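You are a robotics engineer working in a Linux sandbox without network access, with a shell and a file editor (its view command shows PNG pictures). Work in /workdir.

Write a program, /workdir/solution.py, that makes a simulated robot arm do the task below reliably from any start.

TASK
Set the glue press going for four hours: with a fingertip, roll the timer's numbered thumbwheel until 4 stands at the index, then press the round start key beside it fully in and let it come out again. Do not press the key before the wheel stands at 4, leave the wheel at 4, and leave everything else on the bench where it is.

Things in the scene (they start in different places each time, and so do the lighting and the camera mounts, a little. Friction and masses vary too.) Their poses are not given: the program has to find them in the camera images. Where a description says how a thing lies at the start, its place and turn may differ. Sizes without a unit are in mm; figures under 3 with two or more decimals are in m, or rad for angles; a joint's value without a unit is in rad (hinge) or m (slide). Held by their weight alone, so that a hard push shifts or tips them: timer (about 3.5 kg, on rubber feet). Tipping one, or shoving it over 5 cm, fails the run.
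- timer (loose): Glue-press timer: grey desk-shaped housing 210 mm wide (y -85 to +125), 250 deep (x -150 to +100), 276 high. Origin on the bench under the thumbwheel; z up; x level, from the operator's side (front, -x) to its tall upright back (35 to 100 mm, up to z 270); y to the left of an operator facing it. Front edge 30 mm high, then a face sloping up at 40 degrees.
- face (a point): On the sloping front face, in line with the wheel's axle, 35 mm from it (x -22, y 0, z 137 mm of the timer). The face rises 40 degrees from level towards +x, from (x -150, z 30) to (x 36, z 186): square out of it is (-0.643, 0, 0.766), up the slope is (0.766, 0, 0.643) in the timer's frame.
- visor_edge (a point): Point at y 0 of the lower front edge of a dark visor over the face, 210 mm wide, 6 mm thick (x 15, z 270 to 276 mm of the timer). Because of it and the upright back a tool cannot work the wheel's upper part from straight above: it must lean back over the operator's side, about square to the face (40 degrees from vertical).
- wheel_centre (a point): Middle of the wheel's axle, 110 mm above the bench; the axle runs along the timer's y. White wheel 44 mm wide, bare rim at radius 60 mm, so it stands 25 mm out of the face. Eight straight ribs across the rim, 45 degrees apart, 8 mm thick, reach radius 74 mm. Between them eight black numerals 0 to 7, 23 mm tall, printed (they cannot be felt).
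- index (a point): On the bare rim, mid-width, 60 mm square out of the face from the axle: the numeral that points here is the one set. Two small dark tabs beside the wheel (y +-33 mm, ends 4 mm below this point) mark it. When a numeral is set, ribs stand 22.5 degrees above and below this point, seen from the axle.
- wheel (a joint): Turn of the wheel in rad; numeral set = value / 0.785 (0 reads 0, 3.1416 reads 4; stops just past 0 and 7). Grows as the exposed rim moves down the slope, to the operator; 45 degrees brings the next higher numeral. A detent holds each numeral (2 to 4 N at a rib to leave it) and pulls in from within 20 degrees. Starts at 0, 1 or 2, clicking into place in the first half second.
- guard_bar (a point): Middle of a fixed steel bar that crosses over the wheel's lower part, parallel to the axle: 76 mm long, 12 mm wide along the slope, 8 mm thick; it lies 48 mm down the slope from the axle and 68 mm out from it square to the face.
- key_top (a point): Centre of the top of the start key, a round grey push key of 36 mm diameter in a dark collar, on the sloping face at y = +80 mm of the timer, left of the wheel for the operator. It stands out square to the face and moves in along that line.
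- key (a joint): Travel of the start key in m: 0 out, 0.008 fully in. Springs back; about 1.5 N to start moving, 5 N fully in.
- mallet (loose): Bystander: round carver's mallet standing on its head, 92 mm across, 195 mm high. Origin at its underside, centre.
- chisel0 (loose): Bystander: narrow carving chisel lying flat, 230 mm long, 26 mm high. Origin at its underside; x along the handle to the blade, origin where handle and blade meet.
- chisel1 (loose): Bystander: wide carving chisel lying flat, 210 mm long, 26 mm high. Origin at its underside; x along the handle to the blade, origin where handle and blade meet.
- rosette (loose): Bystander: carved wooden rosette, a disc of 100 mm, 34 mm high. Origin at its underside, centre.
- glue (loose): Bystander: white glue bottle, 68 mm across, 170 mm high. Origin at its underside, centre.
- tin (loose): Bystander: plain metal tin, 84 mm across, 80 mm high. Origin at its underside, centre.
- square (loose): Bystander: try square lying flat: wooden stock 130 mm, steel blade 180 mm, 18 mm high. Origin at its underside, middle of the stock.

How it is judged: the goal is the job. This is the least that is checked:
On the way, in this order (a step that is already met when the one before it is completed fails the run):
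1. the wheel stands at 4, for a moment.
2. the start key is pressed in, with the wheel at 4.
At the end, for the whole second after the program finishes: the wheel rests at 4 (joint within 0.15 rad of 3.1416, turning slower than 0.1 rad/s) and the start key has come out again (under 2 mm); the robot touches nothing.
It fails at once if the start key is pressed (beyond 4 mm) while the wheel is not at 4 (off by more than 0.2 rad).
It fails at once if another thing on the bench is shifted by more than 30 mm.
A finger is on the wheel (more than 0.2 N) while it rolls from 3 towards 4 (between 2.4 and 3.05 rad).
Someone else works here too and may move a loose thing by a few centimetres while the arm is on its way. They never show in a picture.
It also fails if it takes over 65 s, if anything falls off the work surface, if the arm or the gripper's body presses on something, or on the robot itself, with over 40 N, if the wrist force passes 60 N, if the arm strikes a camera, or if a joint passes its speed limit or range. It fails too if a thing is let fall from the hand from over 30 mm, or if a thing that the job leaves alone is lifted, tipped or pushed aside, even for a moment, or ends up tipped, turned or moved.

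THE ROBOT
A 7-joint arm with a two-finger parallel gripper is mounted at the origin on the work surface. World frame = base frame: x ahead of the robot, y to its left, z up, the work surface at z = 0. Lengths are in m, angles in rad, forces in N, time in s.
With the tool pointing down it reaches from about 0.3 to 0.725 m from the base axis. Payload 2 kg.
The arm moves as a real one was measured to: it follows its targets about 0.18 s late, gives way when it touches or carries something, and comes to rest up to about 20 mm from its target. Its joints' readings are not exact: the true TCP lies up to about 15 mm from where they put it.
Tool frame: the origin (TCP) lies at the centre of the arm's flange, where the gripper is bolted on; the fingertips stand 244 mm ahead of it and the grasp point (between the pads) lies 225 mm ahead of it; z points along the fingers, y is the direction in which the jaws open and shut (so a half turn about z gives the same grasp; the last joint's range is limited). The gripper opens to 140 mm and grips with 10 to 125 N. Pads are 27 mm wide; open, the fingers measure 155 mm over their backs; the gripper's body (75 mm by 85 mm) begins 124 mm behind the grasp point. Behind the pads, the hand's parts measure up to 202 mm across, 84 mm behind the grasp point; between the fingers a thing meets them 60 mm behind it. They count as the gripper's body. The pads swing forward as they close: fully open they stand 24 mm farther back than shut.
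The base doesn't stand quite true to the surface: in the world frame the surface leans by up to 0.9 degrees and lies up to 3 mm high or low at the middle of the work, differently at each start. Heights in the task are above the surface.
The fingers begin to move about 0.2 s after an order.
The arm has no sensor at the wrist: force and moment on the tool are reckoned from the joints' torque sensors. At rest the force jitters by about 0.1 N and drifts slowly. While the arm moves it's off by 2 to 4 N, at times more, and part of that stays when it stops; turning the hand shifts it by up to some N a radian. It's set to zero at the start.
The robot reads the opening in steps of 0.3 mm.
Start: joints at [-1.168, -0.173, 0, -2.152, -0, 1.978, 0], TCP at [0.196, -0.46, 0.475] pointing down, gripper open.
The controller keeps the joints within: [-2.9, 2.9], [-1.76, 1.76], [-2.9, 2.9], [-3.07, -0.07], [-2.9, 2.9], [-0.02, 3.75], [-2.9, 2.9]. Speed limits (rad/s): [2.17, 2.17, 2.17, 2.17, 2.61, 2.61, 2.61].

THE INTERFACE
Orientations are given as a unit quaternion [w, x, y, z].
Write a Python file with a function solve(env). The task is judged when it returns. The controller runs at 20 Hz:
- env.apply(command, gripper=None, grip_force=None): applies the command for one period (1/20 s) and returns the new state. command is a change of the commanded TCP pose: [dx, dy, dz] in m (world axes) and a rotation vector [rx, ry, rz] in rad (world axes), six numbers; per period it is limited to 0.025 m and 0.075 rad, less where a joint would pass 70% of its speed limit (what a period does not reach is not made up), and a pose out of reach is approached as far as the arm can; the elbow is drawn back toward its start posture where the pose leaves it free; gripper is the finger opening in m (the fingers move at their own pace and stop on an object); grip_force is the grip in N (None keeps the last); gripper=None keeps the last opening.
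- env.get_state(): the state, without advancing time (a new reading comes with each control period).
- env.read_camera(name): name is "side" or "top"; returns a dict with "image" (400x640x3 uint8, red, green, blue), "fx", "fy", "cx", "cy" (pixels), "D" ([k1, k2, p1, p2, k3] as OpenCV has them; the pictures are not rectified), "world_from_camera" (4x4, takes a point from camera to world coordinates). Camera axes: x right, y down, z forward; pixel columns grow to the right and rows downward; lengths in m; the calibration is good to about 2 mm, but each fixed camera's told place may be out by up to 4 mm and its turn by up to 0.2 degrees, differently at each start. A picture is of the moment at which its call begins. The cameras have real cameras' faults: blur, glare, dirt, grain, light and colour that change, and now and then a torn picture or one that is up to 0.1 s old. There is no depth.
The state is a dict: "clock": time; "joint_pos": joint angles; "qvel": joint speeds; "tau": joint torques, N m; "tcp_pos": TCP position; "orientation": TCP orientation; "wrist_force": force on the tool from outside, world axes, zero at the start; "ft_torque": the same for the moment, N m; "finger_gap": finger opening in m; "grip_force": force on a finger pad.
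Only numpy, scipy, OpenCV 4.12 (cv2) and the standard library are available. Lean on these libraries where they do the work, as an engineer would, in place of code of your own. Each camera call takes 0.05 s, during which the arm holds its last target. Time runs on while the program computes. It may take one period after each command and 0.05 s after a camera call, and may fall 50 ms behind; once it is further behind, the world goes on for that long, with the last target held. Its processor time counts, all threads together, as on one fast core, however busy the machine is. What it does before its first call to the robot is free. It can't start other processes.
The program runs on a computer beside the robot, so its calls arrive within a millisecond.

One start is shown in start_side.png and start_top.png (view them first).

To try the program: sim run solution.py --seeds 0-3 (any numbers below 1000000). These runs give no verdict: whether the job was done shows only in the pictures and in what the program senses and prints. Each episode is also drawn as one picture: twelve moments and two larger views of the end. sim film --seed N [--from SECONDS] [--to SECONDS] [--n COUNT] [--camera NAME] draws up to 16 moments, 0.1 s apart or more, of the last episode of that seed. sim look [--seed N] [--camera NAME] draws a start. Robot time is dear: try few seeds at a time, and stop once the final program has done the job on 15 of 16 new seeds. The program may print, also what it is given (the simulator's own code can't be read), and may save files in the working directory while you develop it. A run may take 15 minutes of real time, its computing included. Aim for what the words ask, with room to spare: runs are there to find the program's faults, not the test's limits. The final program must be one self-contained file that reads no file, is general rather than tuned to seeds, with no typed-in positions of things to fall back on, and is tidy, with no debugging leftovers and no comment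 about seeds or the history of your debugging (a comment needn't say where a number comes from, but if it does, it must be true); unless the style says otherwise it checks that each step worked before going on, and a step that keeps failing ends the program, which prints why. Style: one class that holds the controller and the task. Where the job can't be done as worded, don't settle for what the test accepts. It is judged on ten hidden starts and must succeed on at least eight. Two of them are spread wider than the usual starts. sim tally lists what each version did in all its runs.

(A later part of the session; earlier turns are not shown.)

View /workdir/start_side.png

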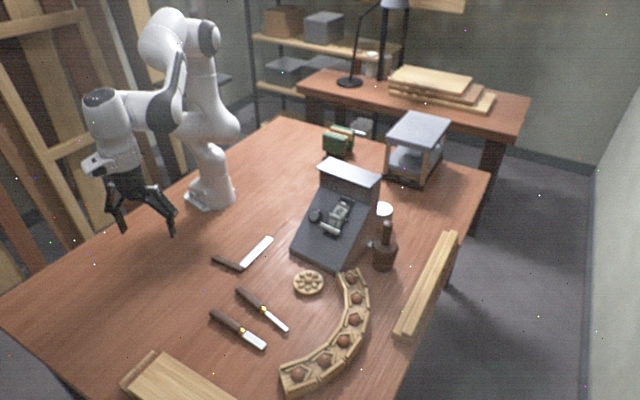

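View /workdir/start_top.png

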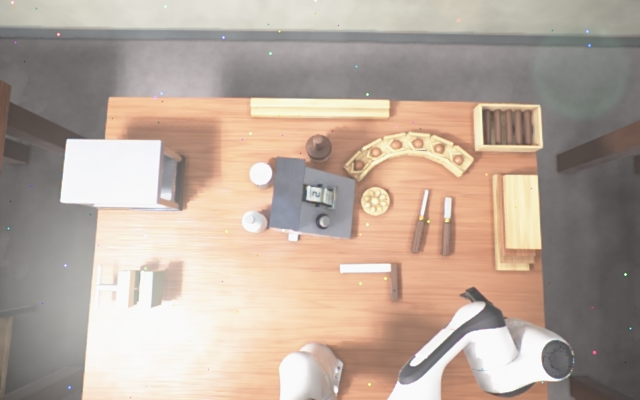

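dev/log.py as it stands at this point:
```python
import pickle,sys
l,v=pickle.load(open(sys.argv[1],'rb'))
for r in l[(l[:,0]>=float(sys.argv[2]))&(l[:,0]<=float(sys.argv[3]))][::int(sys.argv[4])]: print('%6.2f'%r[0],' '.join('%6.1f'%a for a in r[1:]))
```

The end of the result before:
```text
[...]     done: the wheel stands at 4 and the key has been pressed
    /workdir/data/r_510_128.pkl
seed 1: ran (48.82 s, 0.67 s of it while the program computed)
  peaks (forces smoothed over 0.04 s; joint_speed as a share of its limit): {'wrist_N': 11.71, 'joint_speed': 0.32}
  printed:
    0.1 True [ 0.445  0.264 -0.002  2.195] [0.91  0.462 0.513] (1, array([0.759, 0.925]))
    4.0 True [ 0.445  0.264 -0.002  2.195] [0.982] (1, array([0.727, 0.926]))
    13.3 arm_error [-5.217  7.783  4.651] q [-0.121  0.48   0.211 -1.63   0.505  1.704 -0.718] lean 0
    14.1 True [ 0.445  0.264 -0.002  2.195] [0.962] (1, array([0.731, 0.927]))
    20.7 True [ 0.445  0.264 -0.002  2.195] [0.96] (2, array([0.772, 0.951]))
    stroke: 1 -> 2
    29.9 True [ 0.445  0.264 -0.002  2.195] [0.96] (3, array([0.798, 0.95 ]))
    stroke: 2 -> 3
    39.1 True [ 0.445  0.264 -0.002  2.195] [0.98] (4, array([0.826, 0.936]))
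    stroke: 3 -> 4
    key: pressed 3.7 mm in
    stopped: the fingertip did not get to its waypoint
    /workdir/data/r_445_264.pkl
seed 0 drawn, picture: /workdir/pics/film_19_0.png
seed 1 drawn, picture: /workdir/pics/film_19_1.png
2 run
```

```bash
cd /workdir; python3 dev/log.py data/r_510_128.pkl 3 21 3; echo; python3 dev/log.py data/r_510_128.pkl 29 35 2; echo;  python3 dev/log.py data/r_445_264.pkl 22 30 3; echo; python3 dev/log.py data/r_445_264.pkl 40 48 3
```

```text
  3.36  -60.2   -0.0  189.6  -64.1    9.1  188.0   -1.2    3.0    2.2    0.5   -1.3    0.4
  3.51  -63.1   -0.0  183.9  -63.7    8.7  188.0   -0.2    4.5    2.0    2.0   -4.7    1.2
  3.66  -69.1   -0.0  171.8  -64.0    5.9  185.5   -1.3    3.7    2.4    3.0   -7.7    1.4
  3.81  -77.5   -0.0  154.9  -66.5    1.0  177.2   -1.2    3.5    2.9    2.9   -9.3    0.3
  3.96  -87.5   -0.0  134.9  -72.7   -4.7  162.3   -0.0    4.0    3.2    1.6   -9.0   -2.1
  4.11  -97.9   -0.0  114.2  -83.5   -6.7  140.5   -0.6    2.8    3.1   -0.2   -6.8   -4.7
  4.26 -105.0   -0.0   94.4  -96.3   -5.0  116.2   -1.9    2.5    1.8   -1.4   -4.5   -6.3
  4.41 -105.0   -0.0   77.1 -106.5   -2.0   93.8   -1.7    4.7    0.9   -1.8   -3.0   -6.6
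  4.56 -105.0    0.0   65.9 -109.4    0.1   75.1   -1.4    3.9    0.8   -0.7   -2.5   -6.3
  4.71 -105.0    0.0   62.0 -107.8    1.0   62.5    0.2    3.2    2.6    0.8   -2.7   -5.3
  4.86 -105.0    0.0   57.5 -105.5    1.0   57.6   -1.7    3.7    2.2    1.5   -3.1   -5.3
  5.01 -105.0    0.0   53.0 -104.0   -0.1   55.9   -1.6    4.5    1.9    1.5   -3.4   -5.3
  5.16 -105.0    0.0   48.5 -103.6   -0.6   52.5   -1.6    4.8    3.2    1.1   -3.2   -5.3
  5.31 -105.0   -0.0   44.0 -104.0   -0.4   47.8   -1.0    2.6    0.9    0.6   -3.0   -5.3
  5.46 -105.0    0.0   39.5 -104.7   -0.2   42.9   -1.2    3.8    2.6    0.3   -2.9   -5.3
  5.61 -105.0   -0.0   35.0 -105.1   -0.1   38.3   -0.5    4.6    2.3    0.2   -2.8   -5.3
  5.76 -105.0    0.0   30.5 -105.2   -0.2   38.2    0.7    8.9   13.5    0.3   -2.8   -5.3
  5.91 -105.2   -0.2   38.1 -105.3   -0.2   35.1    1.5    8.2   11.1    0.3   -2.8   -5.3
  6.06 -105.1   -0.1   46.1 -105.3   -0.3   35.2    1.3    7.2    6.7    0.3   -2.8   -5.1
  6.21 -103.1   -0.0   54.0 -106.4   -0.8   36.1   -1.2    2.7    1.8    0.5   -2.7   -3.2
  6.36  -95.1    0.0   54.0 -107.9   -3.9   40.8   -1.3    3.2    2.4    1.3   -2.1    1.3
  6.51  -92.0    0.0   54.0 -102.3   -6.0   46.4   -1.3    4.4    2.0    3.7   -0.3    5.6
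  6.66  -92.0    0.0   54.0  -94.8   -6.9   52.3    0.3    3.7    1.1    5.9    2.1    7.6
  6.81  -92.0    0.0   54.0  -90.2   -7.3   56.2   -1.2    5.0    1.8    6.3    4.7    7.7
  6.96  -92.0    0.0   54.0  -89.1   -5.6   56.9   -1.1    4.5    2.6    5.4    7.3    6.7
  7.11  -92.0    0.0   54.0  -90.1   -2.0   55.8   -0.3    4.6    2.0    4.4    9.0    5.8
  7.26  -87.5    0.0   54.0  -91.0    1.0   54.5   -1.3    3.1    0.9    4.4    9.3    5.3
  7.41  -83.0    0.0   54.0  -89.0    2.2   53.7   -1.7    3.2    1.9    4.4    8.7    5.2
  7.56  -78.5   -0.0   54.0  -84.4    2.2   53.4    0.1    3.7    1.7    4.4    7.9    5.3
  7.71  -74.0    0.0   54.0  -79.5    2.0   53.5   -1.1    3.7    0.8    4.4    7.1    5.5
  7.86  -69.5    0.0   54.0  -74.9    1.9   53.6   -0.5    2.5    2.7    4.4    6.3    5.7
  8.01  -65.0    0.0   54.0  -70.7    1.8   53.7   -0.8    4.1    2.3    4.4    5.7    5.8
  8.16  -60.5   -0.0   54.0  -66.5    1.8   53.7   -1.3    3.3    1.7    4.4    5.0    5.9
  8.31  -56.0    0.0   54.0  -65.6    1.9   53.7   -4.3    3.4    1.7    4.4    4.3    6.1
  8.46  -51.5    0.0   54.0  -65.4    2.0   53.7   -5.6    3.1    2.2    4.4    3.6    6.2
  8.61  -65.3    1.8   53.7  -64.2    1.9   53.8   -5.4    2.9    1.5    4.4    3.3    6.2
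  8.76  -72.0    1.2   53.8  -65.8    1.1   55.1   -1.0    2.7    1.3    4.6    3.4    6.1
  8.91  -83.8    0.1   54.0  -68.8   -0.4   57.6   -0.6    3.3    2.2    4.4    3.8    5.3
  9.06  -85.0  -14.9   54.0  -74.7   -1.0   59.6   -1.2    5.2    2.5    2.5    4.3    3.6
  9.21  -85.0  -33.7   54.0  -80.5   -3.6   58.6   -1.0    5.0    2.4   -0.4    3.2    1.5
  9.36  -85.0  -53.6   54.0  -82.5  -18.4   57.3   -0.0    3.8    0.5   -1.7   -1.8    0.0
  9.51  -85.0  -73.0   54.0  -84.1  -43.2   56.4   -1.6    3.6    2.2   -2.5   -7.1   -1.1
  9.66  -72.9  -78.0   54.0  -85.8  -68.8   54.2   -1.7    3.1    2.9   -2.6  -10.2   -1.8
  9.81  -59.5  -78.0   54.0  -82.5  -84.4   51.1   -1.2    1.9    2.9   -1.5  -10.7   -1.5
  9.96  -50.9  -78.0   54.0  -70.5  -89.2   48.8   -2.7    3.7    3.4    2.6   -7.6   -0.1
 10.11  -48.0  -78.0   54.0  -57.2  -89.6   46.8    0.5    4.6    2.5    6.3   -3.2    2.2
 10.26  -48.0  -78.0   54.0  -47.2  -88.8   48.6   -1.3    3.7    2.5    7.8    1.0    4.8
 10.41  -48.0  -78.0   54.0  -42.7  -88.1   52.3   -0.3    3.7    1.7    6.8    5.1    6.3
 10.56  -48.0  -78.0   54.0  -42.1  -84.8   53.4   -0.5    3.8    2.2    4.6    8.5    6.7
 10.71  -48.0  -78.0   54.0  -43.5  -80.3   53.0   -0.1    4.0    3.0    2.6   10.5    7.0
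 10.86  -48.0  -76.5   54.0  -45.7  -77.2   53.1    0.3    4.4    2.3    1.2   10.9    7.3
 11.01  -48.0  -72.0   54.0  -47.4  -75.3   53.5   -1.4    3.1    1.0    0.5   10.9    7.6
 11.16  -48.0  -67.5   54.0  -48.5  -71.6   53.6   -1.8    4.2    0.8    0.5   10.9    7.8
 11.31  -48.0  -63.0   54.0  -48.6  -66.8   53.8   -1.1    3.9    1.7    0.7   10.9    7.9
 11.46  -48.0  -58.5   54.0  -48.5  -61.9   54.4   -1.4    2.7    1.6    0.9   10.9    7.9
 11.61  -48.0  -54.0   54.0  -48.4  -56.8   54.8   -0.2    4.3    2.4    1.1   10.9    7.7
 11.76  -48.0  -49.5   54.0  -48.5  -51.7   55.1   -1.1    3.8    3.3    1.2   10.9    7.4
 11.91  -48.0  -45.0   54.0  -48.7  -46.6   55.2   -0.1   -2.1   -0.5    1.4   10.9    7.0
 12.06  -48.8  -52.3   55.5  -48.8  -51.5   55.6   -0.4   -2.7   -3.0    1.6   10.9    6.6
 12.21  -48.1  -63.0   54.1  -48.8  -51.6   55.7   -0.4   -1.7   -2.9    1.6   10.9    6.6
 12.36  -48.0  -64.0   71.4  -48.8  -52.2   56.2    0.1    3.9    1.7    1.7    9.7    6.4
 12.51  -48.0  -64.0   88.3  -50.5  -54.9   63.4   -0.3    3.5    0.5    2.2    5.7    7.0
 12.66  -48.0  -64.0   95.0  -50.4  -59.4   80.4   -1.4    2.8    2.0    3.2    2.8   10.3
 12.81  -49.3  -60.8   96.0  -49.1  -64.0   96.0   -0.5    3.6    2.4    3.9    1.7   12.3
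 12.96  -55.6  -45.9  100.7  -48.4  -64.4  101.5   -1.3    3.1    2.8    4.1    2.1   11.0
 13.11  -64.5  -24.9  107.2  -51.7  -58.0  103.4   -0.3    3.1    1.9    3.3    4.5    9.2
 13.26  -72.1   -7.0  112.8  -61.6  -40.0  106.9   -1.7    3.3    1.9    1.9    9.7    8.6
 13.41  -75.0    0.0  115.0  -71.8  -16.9  113.2   -0.0    5.3    1.7    1.1   14.9    8.8
 13.93  -72.4    0.0  114.5  -74.8    8.3  119.7   -0.2    3.7    2.1    1.1   15.8    7.9
 14.07  -59.5    0.0  111.9  -74.6    8.6  119.3   -0.7    4.2    2.1    1.1   12.7    6.2
 14.22  -38.0    0.0  107.6  -69.0   10.4  115.8   -0.8    5.0    2.7    2.8    9.3    4.4
 14.38  -11.7    0.0  102.3  -51.1   13.0  108.7   -2.3    4.1    2.9    7.1    5.0    3.3
 14.53   14.7    0.0   97.7  -21.1   10.7  101.7   -1.0    4.2    2.2   11.7    0.3    3.1
 14.68   36.4    0.0   94.4   11.7    6.4   96.4   -0.7    3.6    0.7   14.4   -3.2    3.5
 14.82   49.4    0.0   92.4   38.7    2.9   93.4   -0.3    3.7    2.0   14.8   -5.1    4.0
 14.97   52.0    0.0   91.7   54.4    0.5   92.1   -0.3    4.4    1.6   13.6   -5.9    4.2
 15.12   52.0    0.0   86.9   58.2   -0.7   91.8   -1.0    5.0    3.0   11.5   -5.9    4.3
 15.28   52.0    0.0   77.9   58.5   -2.0   91.6   -1.4    3.8    3.1    9.2   -5.5    3.8
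 15.43   52.0    0.0   67.8   59.0   -3.1   86.6   -0.8    2.6    2.7    6.6   -4.6    1.4
 15.57   52.0   -0.0   59.9   57.5   -2.3   74.6   -1.3    2.7    2.9    4.2   -3.5   -1.8
 15.72   52.0    0.0   57.0   54.7   -0.5   61.6   -0.6    2.8    1.2    2.4   -2.8   -3.7
 15.88   51.9   -0.0   57.0   52.1    0.8   53.7   -0.1    4.6    1.3    1.8   -2.8   -3.7
 16.02   50.0   -0.0   57.0   50.9    0.6   52.9   -0.1    3.7    2.1    1.9   -3.1   -2.2
 16.18   46.1   -0.0   57.0   49.5   -0.8   54.5   -0.8    3.4    1.5    2.3   -3.2   -0.9
 16.32   40.4   -0.0   57.0   47.0   -2.3   56.4   -0.4    5.5    3.1    2.3   -2.7   -0.2
 16.48   33.4   -0.0   57.5   42.4   -2.4   57.7    0.6    2.2    1.0    1.8   -1.8   -0.1
 16.62   25.7    0.0   58.8   35.5   -1.3   58.5   -0.2    5.1    1.6    1.0   -1.0   -0.5
 16.77   17.8    0.0   60.2   33.2   -1.6   59.3    3.7    5.1    2.6   -0.3   -0.4   -0.9
 16.93   10.2    0.0   60.5   29.1   -1.5   60.8    3.8    4.7    5.1   -3.8    0.1   -1.0
 17.07    3.5    0.0   60.5   20.0   -1.2   63.4    5.0    3.8    5.3   -8.0    0.7   -1.5
 17.23   -1.6    0.0   60.5    7.5   -0.6   64.3    0.0    2.7    4.6  -11.0    1.1   -2.8
 17.38   -4.9    0.0   60.5   -6.2    1.9   61.1   -1.7    3.8    2.8  -11.5    1.1   -3.9
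 17.52   -6.0    0.0   60.5  -16.0    2.5   60.1   -0.8    3.9    5.5   -8.7    0.3   -4.0
 17.68   -6.0    0.0   60.5  -16.0    2.5   60.1   -1.2    5.5    5.5   -4.7   -0.6   -3.8
 17.82   -6.0    0.0   60.5  -15.7    2.4   60.1   -1.0    7.1    6.6   -1.0   -1.6   -3.7
 17.98   -6.0    0.0   60.5  -15.4    2.3   60.1   -2.2    7.4    8.2    2.6   -2.4   -3.5
 18.12   -6.0    0.0   60.5  -15.0    2.3   60.1   -2.7    7.1    8.5    6.1   -3.3   -3.4
 18.27   -6.0    0.0   60.5  -14.7    2.2   60.1   -4.9    7.8    9.1    9.4   -4.1   -3.2
 18.43   -6.0    0.0   60.5  -14.4    2.2   60.1   -6.4    8.0   10.2   12.6   -5.0   -3.0
 18.57   -6.0    0.0   60.5  -14.1    2.1   60.1   -6.1    7.9   11.0   15.7   -5.8   -2.9
 18.73   -6.0    0.0   60.5  -13.5    2.0   60.2   -7.7   10.2   10.2   18.7   -6.6   -2.7
 18.88   -6.0    0.0   60.5  -11.1    1.7   60.3   -7.0    8.1   11.0   21.3   -7.3   -2.6
 19.02   -6.0    0.0   61.0   -7.0    1.2   60.5   -5.3    8.0    9.9   22.7   -7.9   -2.6
 19.18   -6.5    0.3   68.0   -3.0    0.9   60.6   -3.6    8.9    5.9   22.5   -8.3   -2.6
 19.32   -7.4    0.8   79.8    3.5   -3.6   62.3   -1.3    4.5    2.2   20.6   -8.2   -1.9
 19.48   -8.2    1.2   90.7    7.5   -8.8   67.3    0.7    3.6    1.5   16.1   -5.9    1.1
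 19.62   -8.5    1.4   95.0    4.6   -8.5   77.7   -0.2    4.1    2.1   10.6   -2.1    6.1
 19.77   -8.5    1.4   95.0   -0.4   -7.7   90.8   -0.8    3.8    2.6    6.4    1.4   10.0
 19.93   -8.5    1.4   95.0   -3.4   -7.1   98.9   -0.5    3.5    3.1    3.8    4.8   10.4
 20.07   -9.3    1.4   95.3   -5.3   -4.8   99.9    0.6    3.4    1.1    2.2    7.8    8.7
 20.23  -21.0    1.2   98.8   -7.5   -0.4   97.9   -1.3    4.2    1.9    1.2    9.6    7.1
 20.38  -41.7    0.7  105.0  -16.4    2.8   98.6   -0.4    3.3    1.5    0.2    9.7    6.5
 20.52  -62.5    0.3  111.2  -35.0    3.7  105.8   -0.9    2.3    2.4   -1.8    8.9    6.6
 20.68  -74.2    0.0  114.7  -57.1    4.2  115.6   -1.3    4.3    2.7   -4.3    7.6    5.8

 29.01  -49.0   43.3  104.2  -66.9   20.3  105.7   -0.3    3.5    2.6    5.8    5.1    2.0
 29.11  -42.4   54.3  101.4  -59.0   31.0  103.1   -2.5    4.4    2.4    7.8    6.9    2.6
 29.21  -36.0   64.9   98.8  -49.4   43.3  101.4   -2.4    4.4    2.8    9.3    8.6    3.2
 29.31  -30.1   74.8   96.3  -39.3   56.4  100.0   -0.4    3.3    2.8   10.0    9.8    3.5
 29.41  -27.0   80.0   91.0  -30.2   69.4   98.8   -1.2    2.8    1.5    9.9   10.5    3.4
 29.51  -27.0   80.0   82.9  -23.4   81.0   97.0   -0.2    5.1    2.7    9.0   10.5    3.0
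 29.61  -27.0   80.0   77.3  -20.9   87.6   93.1   -0.9    3.8    1.4    7.9    9.6    2.2
 29.71  -27.0   80.0   74.4  -21.3   90.2   86.7   -1.0    3.4    1.5    6.3    7.5    0.5
 29.81  -27.0   80.0   74.0  -22.3   91.4   81.3   -0.3    4.6    1.0    5.0    4.9   -1.1
 29.91  -27.0   80.0   74.0  -23.2   90.9   77.8   -0.8    5.0    1.5    3.8    2.0   -2.5
 30.01  -27.0   80.0   74.0  -24.9   89.8   75.5   -0.5    2.9    1.8    3.0   -0.6   -3.3
 30.11  -27.0   80.0   74.0  -27.1   89.0   73.3   -0.9    4.0    2.5    2.6   -3.0   -3.5
 30.21  -27.0   80.0   74.0  -28.8   88.3   71.7   -0.7    4.3    2.0    2.7   -5.2   -3.3
 30.31  -27.0   80.0   74.0  -29.5   86.9   71.1   -0.6    3.1    2.1    3.3   -7.2   -2.6
 30.41  -27.0   80.0   74.0  -29.1   84.8   71.4   -0.8    3.1    1.9    3.9   -8.8   -1.9
 30.51  -27.0   80.0   74.0  -28.5   82.3   72.1   -0.7    3.9    2.0    4.4   -9.8   -1.3
 30.61  -27.0   80.0   74.0  -27.8   80.1   72.7   -0.3    2.8    1.9    4.7  -10.3   -0.9
 30.71  -27.0   80.0   72.0  -27.2   78.7   73.2    0.3    3.9    3.1    4.8  -10.2   -0.9
 30.81  -27.0   80.0   70.0  -26.9   78.4   72.9    0.4    3.8    2.8    4.9   -9.8   -0.9
 30.91  -27.0   80.0   68.0  -26.6   78.8   71.8   -0.7    4.2    3.5    4.8   -9.4   -0.9
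 31.01  -27.0   80.0   66.0  -26.2   78.8   70.1   -1.1    3.0    2.4    4.7   -9.1   -0.9
 31.11  -27.0   80.0   64.0  -25.9   78.7   68.2   -1.0    4.3    2.3    4.5   -8.8   -0.9
 31.21  -27.0   80.0   62.0  -25.7   78.5   66.3   -1.1    3.4    1.9    4.2   -8.5   -0.9
 31.31  -27.0   80.0   60.0  -25.7   78.4   64.4   -0.9    2.7    1.2    3.9   -8.1   -0.9
 31.41  -27.0   80.0   58.0  -25.6   78.2   62.5   -0.4    3.3    1.8    3.5   -7.7   -0.9
 31.51  -27.0   80.0   56.0  -25.6   78.0   60.7   -0.7    4.5    2.2    3.2   -7.3   -0.9
 31.61  -27.0   80.0   54.0  -25.5   77.9   58.9   -1.1    4.8    4.2    2.8   -6.8   -0.9
 31.71  -27.0   80.0   52.0  -25.5   77.9   57.9   -0.5    4.5    4.3    2.5   -6.2   -0.9
 31.81  -27.0   80.0   50.0  -25.5   77.9   56.9   -0.8    5.1    5.8    2.1   -5.7   -0.9
 31.91  -27.0   80.0   48.0  -25.4   77.9   55.7   -0.6    3.6    5.5    1.7   -5.2   -0.9
 32.01  -27.0   80.0   46.0  -25.4   77.9   54.3    0.2    4.8    5.7    1.3   -4.6   -0.9
 32.11  -27.0   80.0   44.0  -25.4   77.9   53.0   -0.6    4.7    6.6    0.9   -4.1   -0.9
 32.21  -27.0   80.0   42.0  -25.4   78.0   51.7   -0.6    5.8    7.2    0.5   -3.6   -0.9
 32.31  -27.0   80.0   40.0  -25.4   77.9   51.2    0.7    7.6   11.3    0.1   -3.1   -0.9
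 32.41  -27.0   80.0   38.0  -25.3   77.9   51.2    0.6    7.8   12.6   -0.3   -2.6   -0.9
 32.51  -27.0   80.0   37.0  -25.3   78.0   51.1   -0.8    8.2   14.3   -0.5   -2.3   -0.9
 32.61  -27.0   80.0   37.0  -25.3   78.0   51.1   -1.2    8.2   16.1   -0.5   -2.3   -0.9
 32.71  -27.0   80.0   37.0  -25.3   78.0   51.1   -0.9    7.9   16.1   -0.5   -2.3   -0.9
 32.81  -25.3   78.0   51.6  -25.3   78.0   51.1   -0.9    8.2   16.5   -0.5   -2.3   -0.9
 32.91  -25.3   78.0   55.3  -25.5   77.7   51.4    0.6    8.6    9.0   -0.5   -2.3   -0.9
 33.01  -25.3   78.0   62.1  -25.6   77.8   51.5    1.3    7.8    8.1   -0.5   -2.2   -0.9
 33.11  -25.3   78.0   70.7  -25.6   77.8   53.0    2.2    6.4    6.3   -0.4   -2.2   -0.3
 33.21  -25.3   78.0   79.8  -25.7   77.7   57.4    0.8    4.7    3.4   -0.3   -2.1    1.3
 33.31  -25.3   78.0   87.7  -28.3   76.2   64.5    0.3    3.3    1.5   -0.1   -2.0    3.7
 33.41  -25.3   78.0   93.1  -31.0   74.9   73.5   -1.9    2.8    1.6    0.8   -1.5    6.4
 33.51  -25.3   78.0   95.0  -31.5   74.1   83.2   -1.5    5.0    1.3    2.3   -0.6    8.9
 33.61  -25.3   78.0   95.0  -30.1   73.6   91.3   -0.7    2.6    2.6    3.8    0.4   10.5
 33.71  -27.0   80.0   94.9  -27.7   73.9   96.1   -1.1    3.1    1.8    4.9    1.5   11.0
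 33.81  -27.0   80.0   87.9  -25.5   74.6   98.4   -0.3    4.1    3.0    5.3    2.5   10.6
 33.91  -27.0   80.0   79.9  -24.8   74.8   98.8   -0.8    3.0    4.3    5.0    3.7    9.6
 34.01  -27.0   80.0   74.7  -25.4   78.0   96.3   -0.3    3.8    2.9    4.5    4.8    7.5
 34.11  -27.0   80.0   74.0  -25.9   83.0   91.1   -0.8    3.9    3.1    4.1    5.0    4.2
 34.21  -27.0   80.0   74.0  -25.7   86.3   85.4   -2.0    4.6    1.8    3.8    4.0    0.7
 34.31  -27.0   80.0   74.0  -25.4   87.7   80.9   -1.0    3.2    1.7    3.5    2.3   -1.8
 34.41  -27.0   80.0   74.0  -25.3   87.4   77.9   -0.8    2.7    2.8    3.1    0.4   -3.4
 34.51  -27.0   80.0   74.0  -26.0   86.6   75.5    0.3    4.2    3.9    2.7   -1.4   -4.2
 34.61  -27.0   80.0   74.0  -27.4   86.1   73.5   -0.1    3.8    1.7    2.5   -3.0   -4.4
 34.71  -27.0   80.0   74.0  -28.6   85.9   72.1    0.4    4.5    2.5    2.7   -4.6   -4.2
 34.81  -27.0   80.0   74.0  -29.5   85.6   71.3   -0.7    3.3    2.9    3.2   -6.0   -3.7
 34.91  -27.0   80.0   74.0  -29.6   84.8   71.3   -1.2    3.5    2.4    3.8   -7.4   -3.0

 22.04   51.4   -0.0   92.1   50.3    3.1   96.1    3.4   -3.7   -1.2   14.6    8.8   -0.3
 22.19   52.0   -0.0   92.0   62.3    7.7   93.2    3.0   -3.0   -2.0   11.0    7.0   -1.1
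 22.34   52.0   -0.0   92.0   61.5    8.9   91.3    2.4   -3.9   -1.8    6.9    3.9   -1.3
 22.49   52.0   -0.0   92.0   58.5    8.6   90.5    2.7   -3.6   -0.7    3.7    0.6   -0.9
 22.64   52.0   -0.0   92.0   55.2    7.8   89.8    3.0   -3.5   -1.7    1.7   -2.6   -0.3
 22.79   52.0   -0.0   92.0   52.6    7.2   88.7    1.8   -4.1   -1.0    0.8   -5.4    0.7
 22.94   52.0   -0.0   92.0   51.4    5.4   88.6    2.9   -4.4   -1.4    0.8   -7.9    2.0
 23.09   52.0   -0.0   92.0   50.9    2.3   89.7    3.6   -4.3   -2.3    1.1   -9.6    3.1
 23.24   52.0   -0.0   89.1   50.7   -0.4   90.8    1.2   -4.3   -1.7    1.5  -10.1    3.8
 23.39   52.0   -0.0   81.2   51.1   -1.1   90.0    1.4   -3.5   -1.3    2.0   -9.8    4.1
 23.54   52.0    0.0   71.1   52.1   -2.7   86.3    2.3   -4.3   -2.0    2.2   -9.3    3.2
 23.69   52.0    0.0   62.1   52.3   -5.4   78.2    0.3   -4.5   -1.0    2.1   -7.9    0.9
 23.84   52.0    0.0   57.3   51.8   -5.3   66.4    1.3   -3.8   -0.3    2.1   -5.8   -1.5
 23.99   52.0    0.0   57.0   51.3   -3.6   56.8    2.8   -4.0   -3.0    2.2   -4.0   -2.5
 24.14   52.0    0.0   57.0   50.8   -2.0   53.0    2.4   -2.9   -1.9    2.5   -2.9   -1.8
 24.29   52.0    0.0   57.0   50.4   -1.6   52.9    3.1   -3.7   -1.3    3.0   -2.2   -0.2
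 24.44   52.0    0.0   57.0   49.6   -1.5   53.6    2.9   -3.1   -2.4    3.7   -1.6    1.3
 24.59   52.0    0.0   57.0   49.0   -1.6   54.5    1.5   -4.4   -1.8    4.7   -1.0    2.4
 24.74   52.0    0.0   57.0   49.2   -1.9   55.8    2.1   -3.5   -1.7    5.8   -0.4    3.2
 24.89   52.0    0.0   57.0   50.0   -2.3   56.9    1.3   -3.9   -0.9    6.8    0.3    3.5
 25.04   52.0    0.0   57.0   50.7   -2.7   57.7    1.1   -4.1   -1.4    7.4    1.3    3.4
 25.19   52.0    0.0   57.0   51.2   -2.4   57.9    2.3   -4.4   -1.1    7.9    2.3    3.1
 25.34   51.9    0.0   57.0   51.6   -1.4   57.6    2.3   -4.4   -1.8    8.1    3.0    2.8
 25.49   50.0    0.0   57.0   51.9   -0.4   57.3    1.8   -4.2   -2.0    8.2    3.4    2.6
 25.64   46.1    0.0   57.0   51.1    0.5   57.2    1.4   -4.0   -2.1    8.1    3.5    2.5
 25.79   40.4    0.0   57.0   49.2    1.5   57.7    2.4   -4.0   -1.5    7.4    3.2    2.4
 25.94   33.4    0.0   57.5   46.2    2.8   58.9    1.3   -4.6   -1.5    6.0    2.5    2.0
 26.09   25.7    0.0   58.8   41.9    4.0   59.8    1.4   -3.1   -1.4    3.4    1.3    1.2
 26.24   17.8   -0.0   60.2   35.0    5.3   58.8    7.0   -3.6    3.6    0.1   -0.5    0.5
 26.39   10.2    0.0   60.5   31.1    5.0   60.2    7.6   -0.7    2.9   -3.9   -2.4    0.6
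 26.54    3.5    0.0   60.5   24.0    4.3   61.6    4.9   -1.4    2.1   -9.2   -4.2    0.4
 26.69   -1.6   -0.0   60.5   12.5    2.5   60.9    5.1   -2.9    0.3  -13.9   -5.6    0.0
 26.84   -4.9   -0.0   60.5   -3.4    1.0   61.1    1.6    0.1    3.1  -16.0   -6.5   -0.2
 26.99   -6.0   -0.0   60.5  -15.3    0.1   60.4    3.8   -1.1    1.5  -13.9   -6.7   -0.3
 27.14   -6.0   -0.0   60.5  -16.3   -1.2   60.3    1.8   -0.3    3.0   -9.9   -6.6   -0.3
 27.29   -6.0   -0.0   60.5  -16.2   -1.2   60.2    1.2    0.1    2.9   -6.1   -6.1   -0.2
 27.44   -6.0   -0.0   60.5  -15.9   -1.2   60.3    1.1    0.0    2.5   -2.3   -5.7   -0.1
 27.59   -6.0   -0.0   60.5  -15.3   -1.1   60.3   -1.0   -0.7    1.8    1.3   -5.2   -0.0
 27.74   -6.0   -0.0   60.5  -14.2   -1.7   60.4   -0.4   -1.8    1.9    4.7   -4.8    0.0
 27.89   -6.0   -0.0   60.5  -11.6   -2.7   60.7   -1.7   -4.1   -0.3    7.5   -4.0    0.0
 28.04   -6.0   -0.0   60.5   -8.3   -4.0   60.9   -0.8   -3.5    1.2    9.2   -2.8   -0.1
 28.19   -6.0   -0.0   60.5   -6.0   -4.9   61.0   -0.5   -4.1   -0.1    9.7   -1.2   -0.2
 28.34   -6.0   -0.0   60.5   -5.2   -5.2   61.0   -0.9   -3.9    0.4    9.6    0.7   -0.4
 28.49   -6.0   -0.1   61.0   -5.1   -5.1   61.0   -1.2   -4.4    0.9    9.3    2.6   -0.6
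 28.64   -5.8   -1.1   68.0   -4.8   -4.7   61.1   -0.0   -4.1   -1.0    8.9    4.5   -0.8
 28.79   -5.5   -2.9   79.8   -4.1   -4.6   62.3    0.6   -4.1   -1.2    8.4    6.1   -0.3
 28.94   -5.3   -4.5   90.7   -2.4   -2.7   68.1    1.4   -4.2   -3.0    7.6    7.0    2.7
 29.09   -5.1   -5.1   95.0   -0.2   -2.1   80.6    1.3   -4.0   -3.1    6.1    6.6    7.1
 29.24   -6.0   -5.0   95.3   -0.1   -3.1   92.8    2.7   -3.1   -1.7    4.2    5.7   10.0
 29.39  -18.3   -4.1   98.8   -1.7   -3.2   98.8    2.0   -3.2   -2.1    2.4    5.0    9.9
 29.54  -40.1   -2.6  105.0   -9.8   -1.7  102.6    2.4   -4.8   -1.2    0.4    4.2    8.4
 29.69  -61.8   -1.0  111.2  -29.3    0.1  107.4    2.8   -1.7   -2.2   -3.2    3.2    7.2
 29.84  -74.1   -0.1  114.7  -55.4    1.6  112.0    2.0   -4.3   -2.1   -7.0    2.3    6.5

 40.02  -58.4   27.6  108.1  -76.4    2.9  113.7    0.5   -5.3   -2.1    2.3    6.1    4.6
 40.17  -49.0   43.3  104.2  -65.6   16.3  110.7    1.4   -4.1   -0.8    5.8   10.5    3.7
 40.32  -39.2   59.7  100.1  -51.3   36.5  108.0    2.4   -3.3   -2.1    7.9   14.3    2.6
 40.47  -30.1   74.8   96.3  -36.7   59.1  104.8    0.9   -4.3   -1.4    8.1   16.1    1.0
 40.62  -27.0   80.0   86.7  -25.3   79.1  100.0    2.3   -3.6   -1.8    6.8   15.6   -0.7
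 40.77  -27.0   80.0   77.3  -21.6   90.8   91.6    2.4   -3.1   -2.7    5.0   13.4   -2.0
 40.92  -27.0   80.0   74.0  -24.5   94.8   79.8    0.7   -4.0   -1.3    3.2    8.7   -3.7
 41.07  -27.0   80.0   74.0  -25.4   94.1   72.0    1.9   -4.0   -1.9    2.5    3.1   -4.1
 41.22  -27.0   80.0   74.0  -24.9   90.9   69.8    1.8   -4.1   -0.9    1.8   -1.7   -3.0
 41.37  -27.0   80.0   74.0  -24.9   88.8   68.9    2.3   -2.8   -1.6    1.0   -5.5   -1.3
 41.52  -27.0   80.0   74.0  -25.5   86.0   69.8    2.3   -4.4   -1.7    0.2   -8.5    0.6
 41.67  -27.0   80.0   74.0  -27.0   82.3   71.6    2.7   -2.3   -1.3   -0.1  -10.3    1.9
 41.82  -27.0   80.0   73.0  -28.4   79.4   72.9    1.9   -2.5   -0.5    0.1  -10.8    2.5
 41.97  -27.0   80.0   70.0  -28.7   78.2   72.9    2.0   -3.7   -1.5    0.7  -10.3    2.5
 42.12  -27.0   80.0   67.0  -28.0   77.9   71.5    1.2   -3.8   -0.7    1.2   -9.6    2.5
 42.27  -27.0   80.0   64.0  -26.9   77.5   69.7    2.1   -2.7   -1.8    1.5   -8.7    2.5
 42.42  -27.0   80.0   61.0  -26.3   77.1   68.1    2.4   -3.8   -1.8    1.3   -7.7    2.5
 42.57  -27.0   80.0   58.0  -26.6   76.9   66.1    1.9   -3.8   -2.3    1.1   -6.6    2.5
 42.72  -27.0   80.0   55.0  -27.0   77.6   63.1    1.1   -2.8   -2.4    1.0   -5.5    2.5
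 42.87  -27.0   80.0   52.0  -27.3   78.2   60.0    2.4   -1.6   -1.4    1.1   -4.7    2.5
 43.02  -27.0   80.0   49.0  -27.3   78.3   58.8    3.1   -2.8    0.4    1.2   -4.1    2.5
 43.17  -27.0   80.0   46.0  -27.3   78.3   57.1    3.6   -3.6    1.2    1.3   -3.4    2.5
 43.32  -27.0   80.0   43.0  -27.3   78.3   55.1    2.6   -3.5    2.1    1.4   -2.8    2.5
 43.47  -27.0   80.0   40.0  -27.3   78.3   53.1    1.8   -4.4    3.2    1.5   -2.1    2.5
 43.62  -27.0   80.0   37.0  -27.3   78.3   52.5    2.3   -3.5    5.8    1.6   -1.5    2.5
 43.77  -27.0   80.0   34.0  -27.2   78.3   52.4    2.0   -2.9    8.1    1.7   -0.9    2.5
 43.92  -27.0   80.0   32.0  -27.2   78.3   52.3    2.8   -2.4   10.6    1.7   -0.4    2.5
 44.07  -27.0   80.0   32.0  -27.2   78.3   52.3    3.1   -2.3   10.3    1.7   -0.4    2.5
 44.22  -27.2   78.3   52.8  -27.2   78.3   52.3    3.3   -2.3   10.6    1.7   -0.4    2.5
 44.37  -27.2   78.3   59.4  -27.6   78.3   54.0    4.9   -3.3    2.2    1.8   -0.4    2.3
 44.52  -27.2   78.3   71.4  -27.5   78.2   58.2    1.3   -2.5   -0.5    1.9   -0.4    2.0
 44.67  -27.2   78.3   84.3  -28.0   77.0   65.0    0.7   -3.9   -2.2    2.0   -0.3    3.1
 44.82  -27.2   78.3   93.2  -27.0   74.8   75.7    0.9   -3.7   -1.5    2.3    0.5    6.0
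 44.97  -27.2   78.3   95.0  -26.0   73.6   88.0    1.4   -3.2   -1.7    2.0    2.0    8.9
 45.12  -27.0   80.0   91.0  -26.6   74.2   95.7    1.3   -2.8   -1.5    1.6    3.8   10.1
 45.27  -27.0   80.0   79.7  -27.4   75.3   96.7    2.6   -3.9   -1.4    1.5    5.5    9.5
 45.42  -27.0   80.0   74.0  -26.6   78.9   92.1    1.7   -3.2   -0.7    1.6    6.9    6.3
 45.57  -27.0   80.0   74.0  -25.7   83.6   83.3    0.5   -2.9   -1.6    1.3    6.6    1.7
 45.72  -27.0   80.0   74.0  -26.0   85.2   76.6    0.4   -2.5   -0.7    0.8    5.0   -0.8
 45.87  -27.0   80.0   74.0  -26.1   85.0   73.6    2.2   -2.8   -1.4    0.5    3.0   -1.3
 46.02  -27.0   80.0   74.0  -26.1   84.1   73.0    2.4   -2.4   -2.3    0.2    1.3   -1.1
 46.17  -27.0   80.0   74.0  -26.3   83.6   72.9    2.0   -2.0   -2.6   -0.2   -0.2   -0.7
 46.32  -27.0   80.0   74.0  -26.4   83.3   72.8    2.8   -2.3   -1.9   -0.4   -1.5   -0.3
 46.47  -27.0   80.0   74.0  -26.4   82.9   72.7    2.6   -3.0   -1.3   -0.6   -2.7    0.2
 46.62  -27.0   80.0   74.0  -26.5   82.7   72.6    1.5   -2.1   -1.2   -0.9   -3.7    0.7
 46.77  -27.0   80.0   74.0  -26.5   82.4   72.6    1.6   -3.2   -1.1   -1.1   -4.7    1.2
 46.92  -27.0   80.1   74.5  -26.6   82.3   72.5    1.6   -3.6   -1.1   -1.2   -5.6    1.7
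 47.07  -26.8   80.8   81.3  -26.6   81.7   73.1    2.1   -2.9   -1.6   -1.4   -6.4    2.3
 47.22  -26.6   81.8   90.7  -27.1   78.4   76.7    1.0   -2.9   -1.7   -1.5   -6.6    3.1
 47.37  -26.5   82.3   95.0  -27.6   74.0   83.9    1.7   -3.5   -1.5   -1.2   -5.0    5.2
 47.52  -26.5   82.3   95.0  -27.5   73.2   91.5    1.1   -3.4   -0.8   -0.9   -1.8    7.5
```

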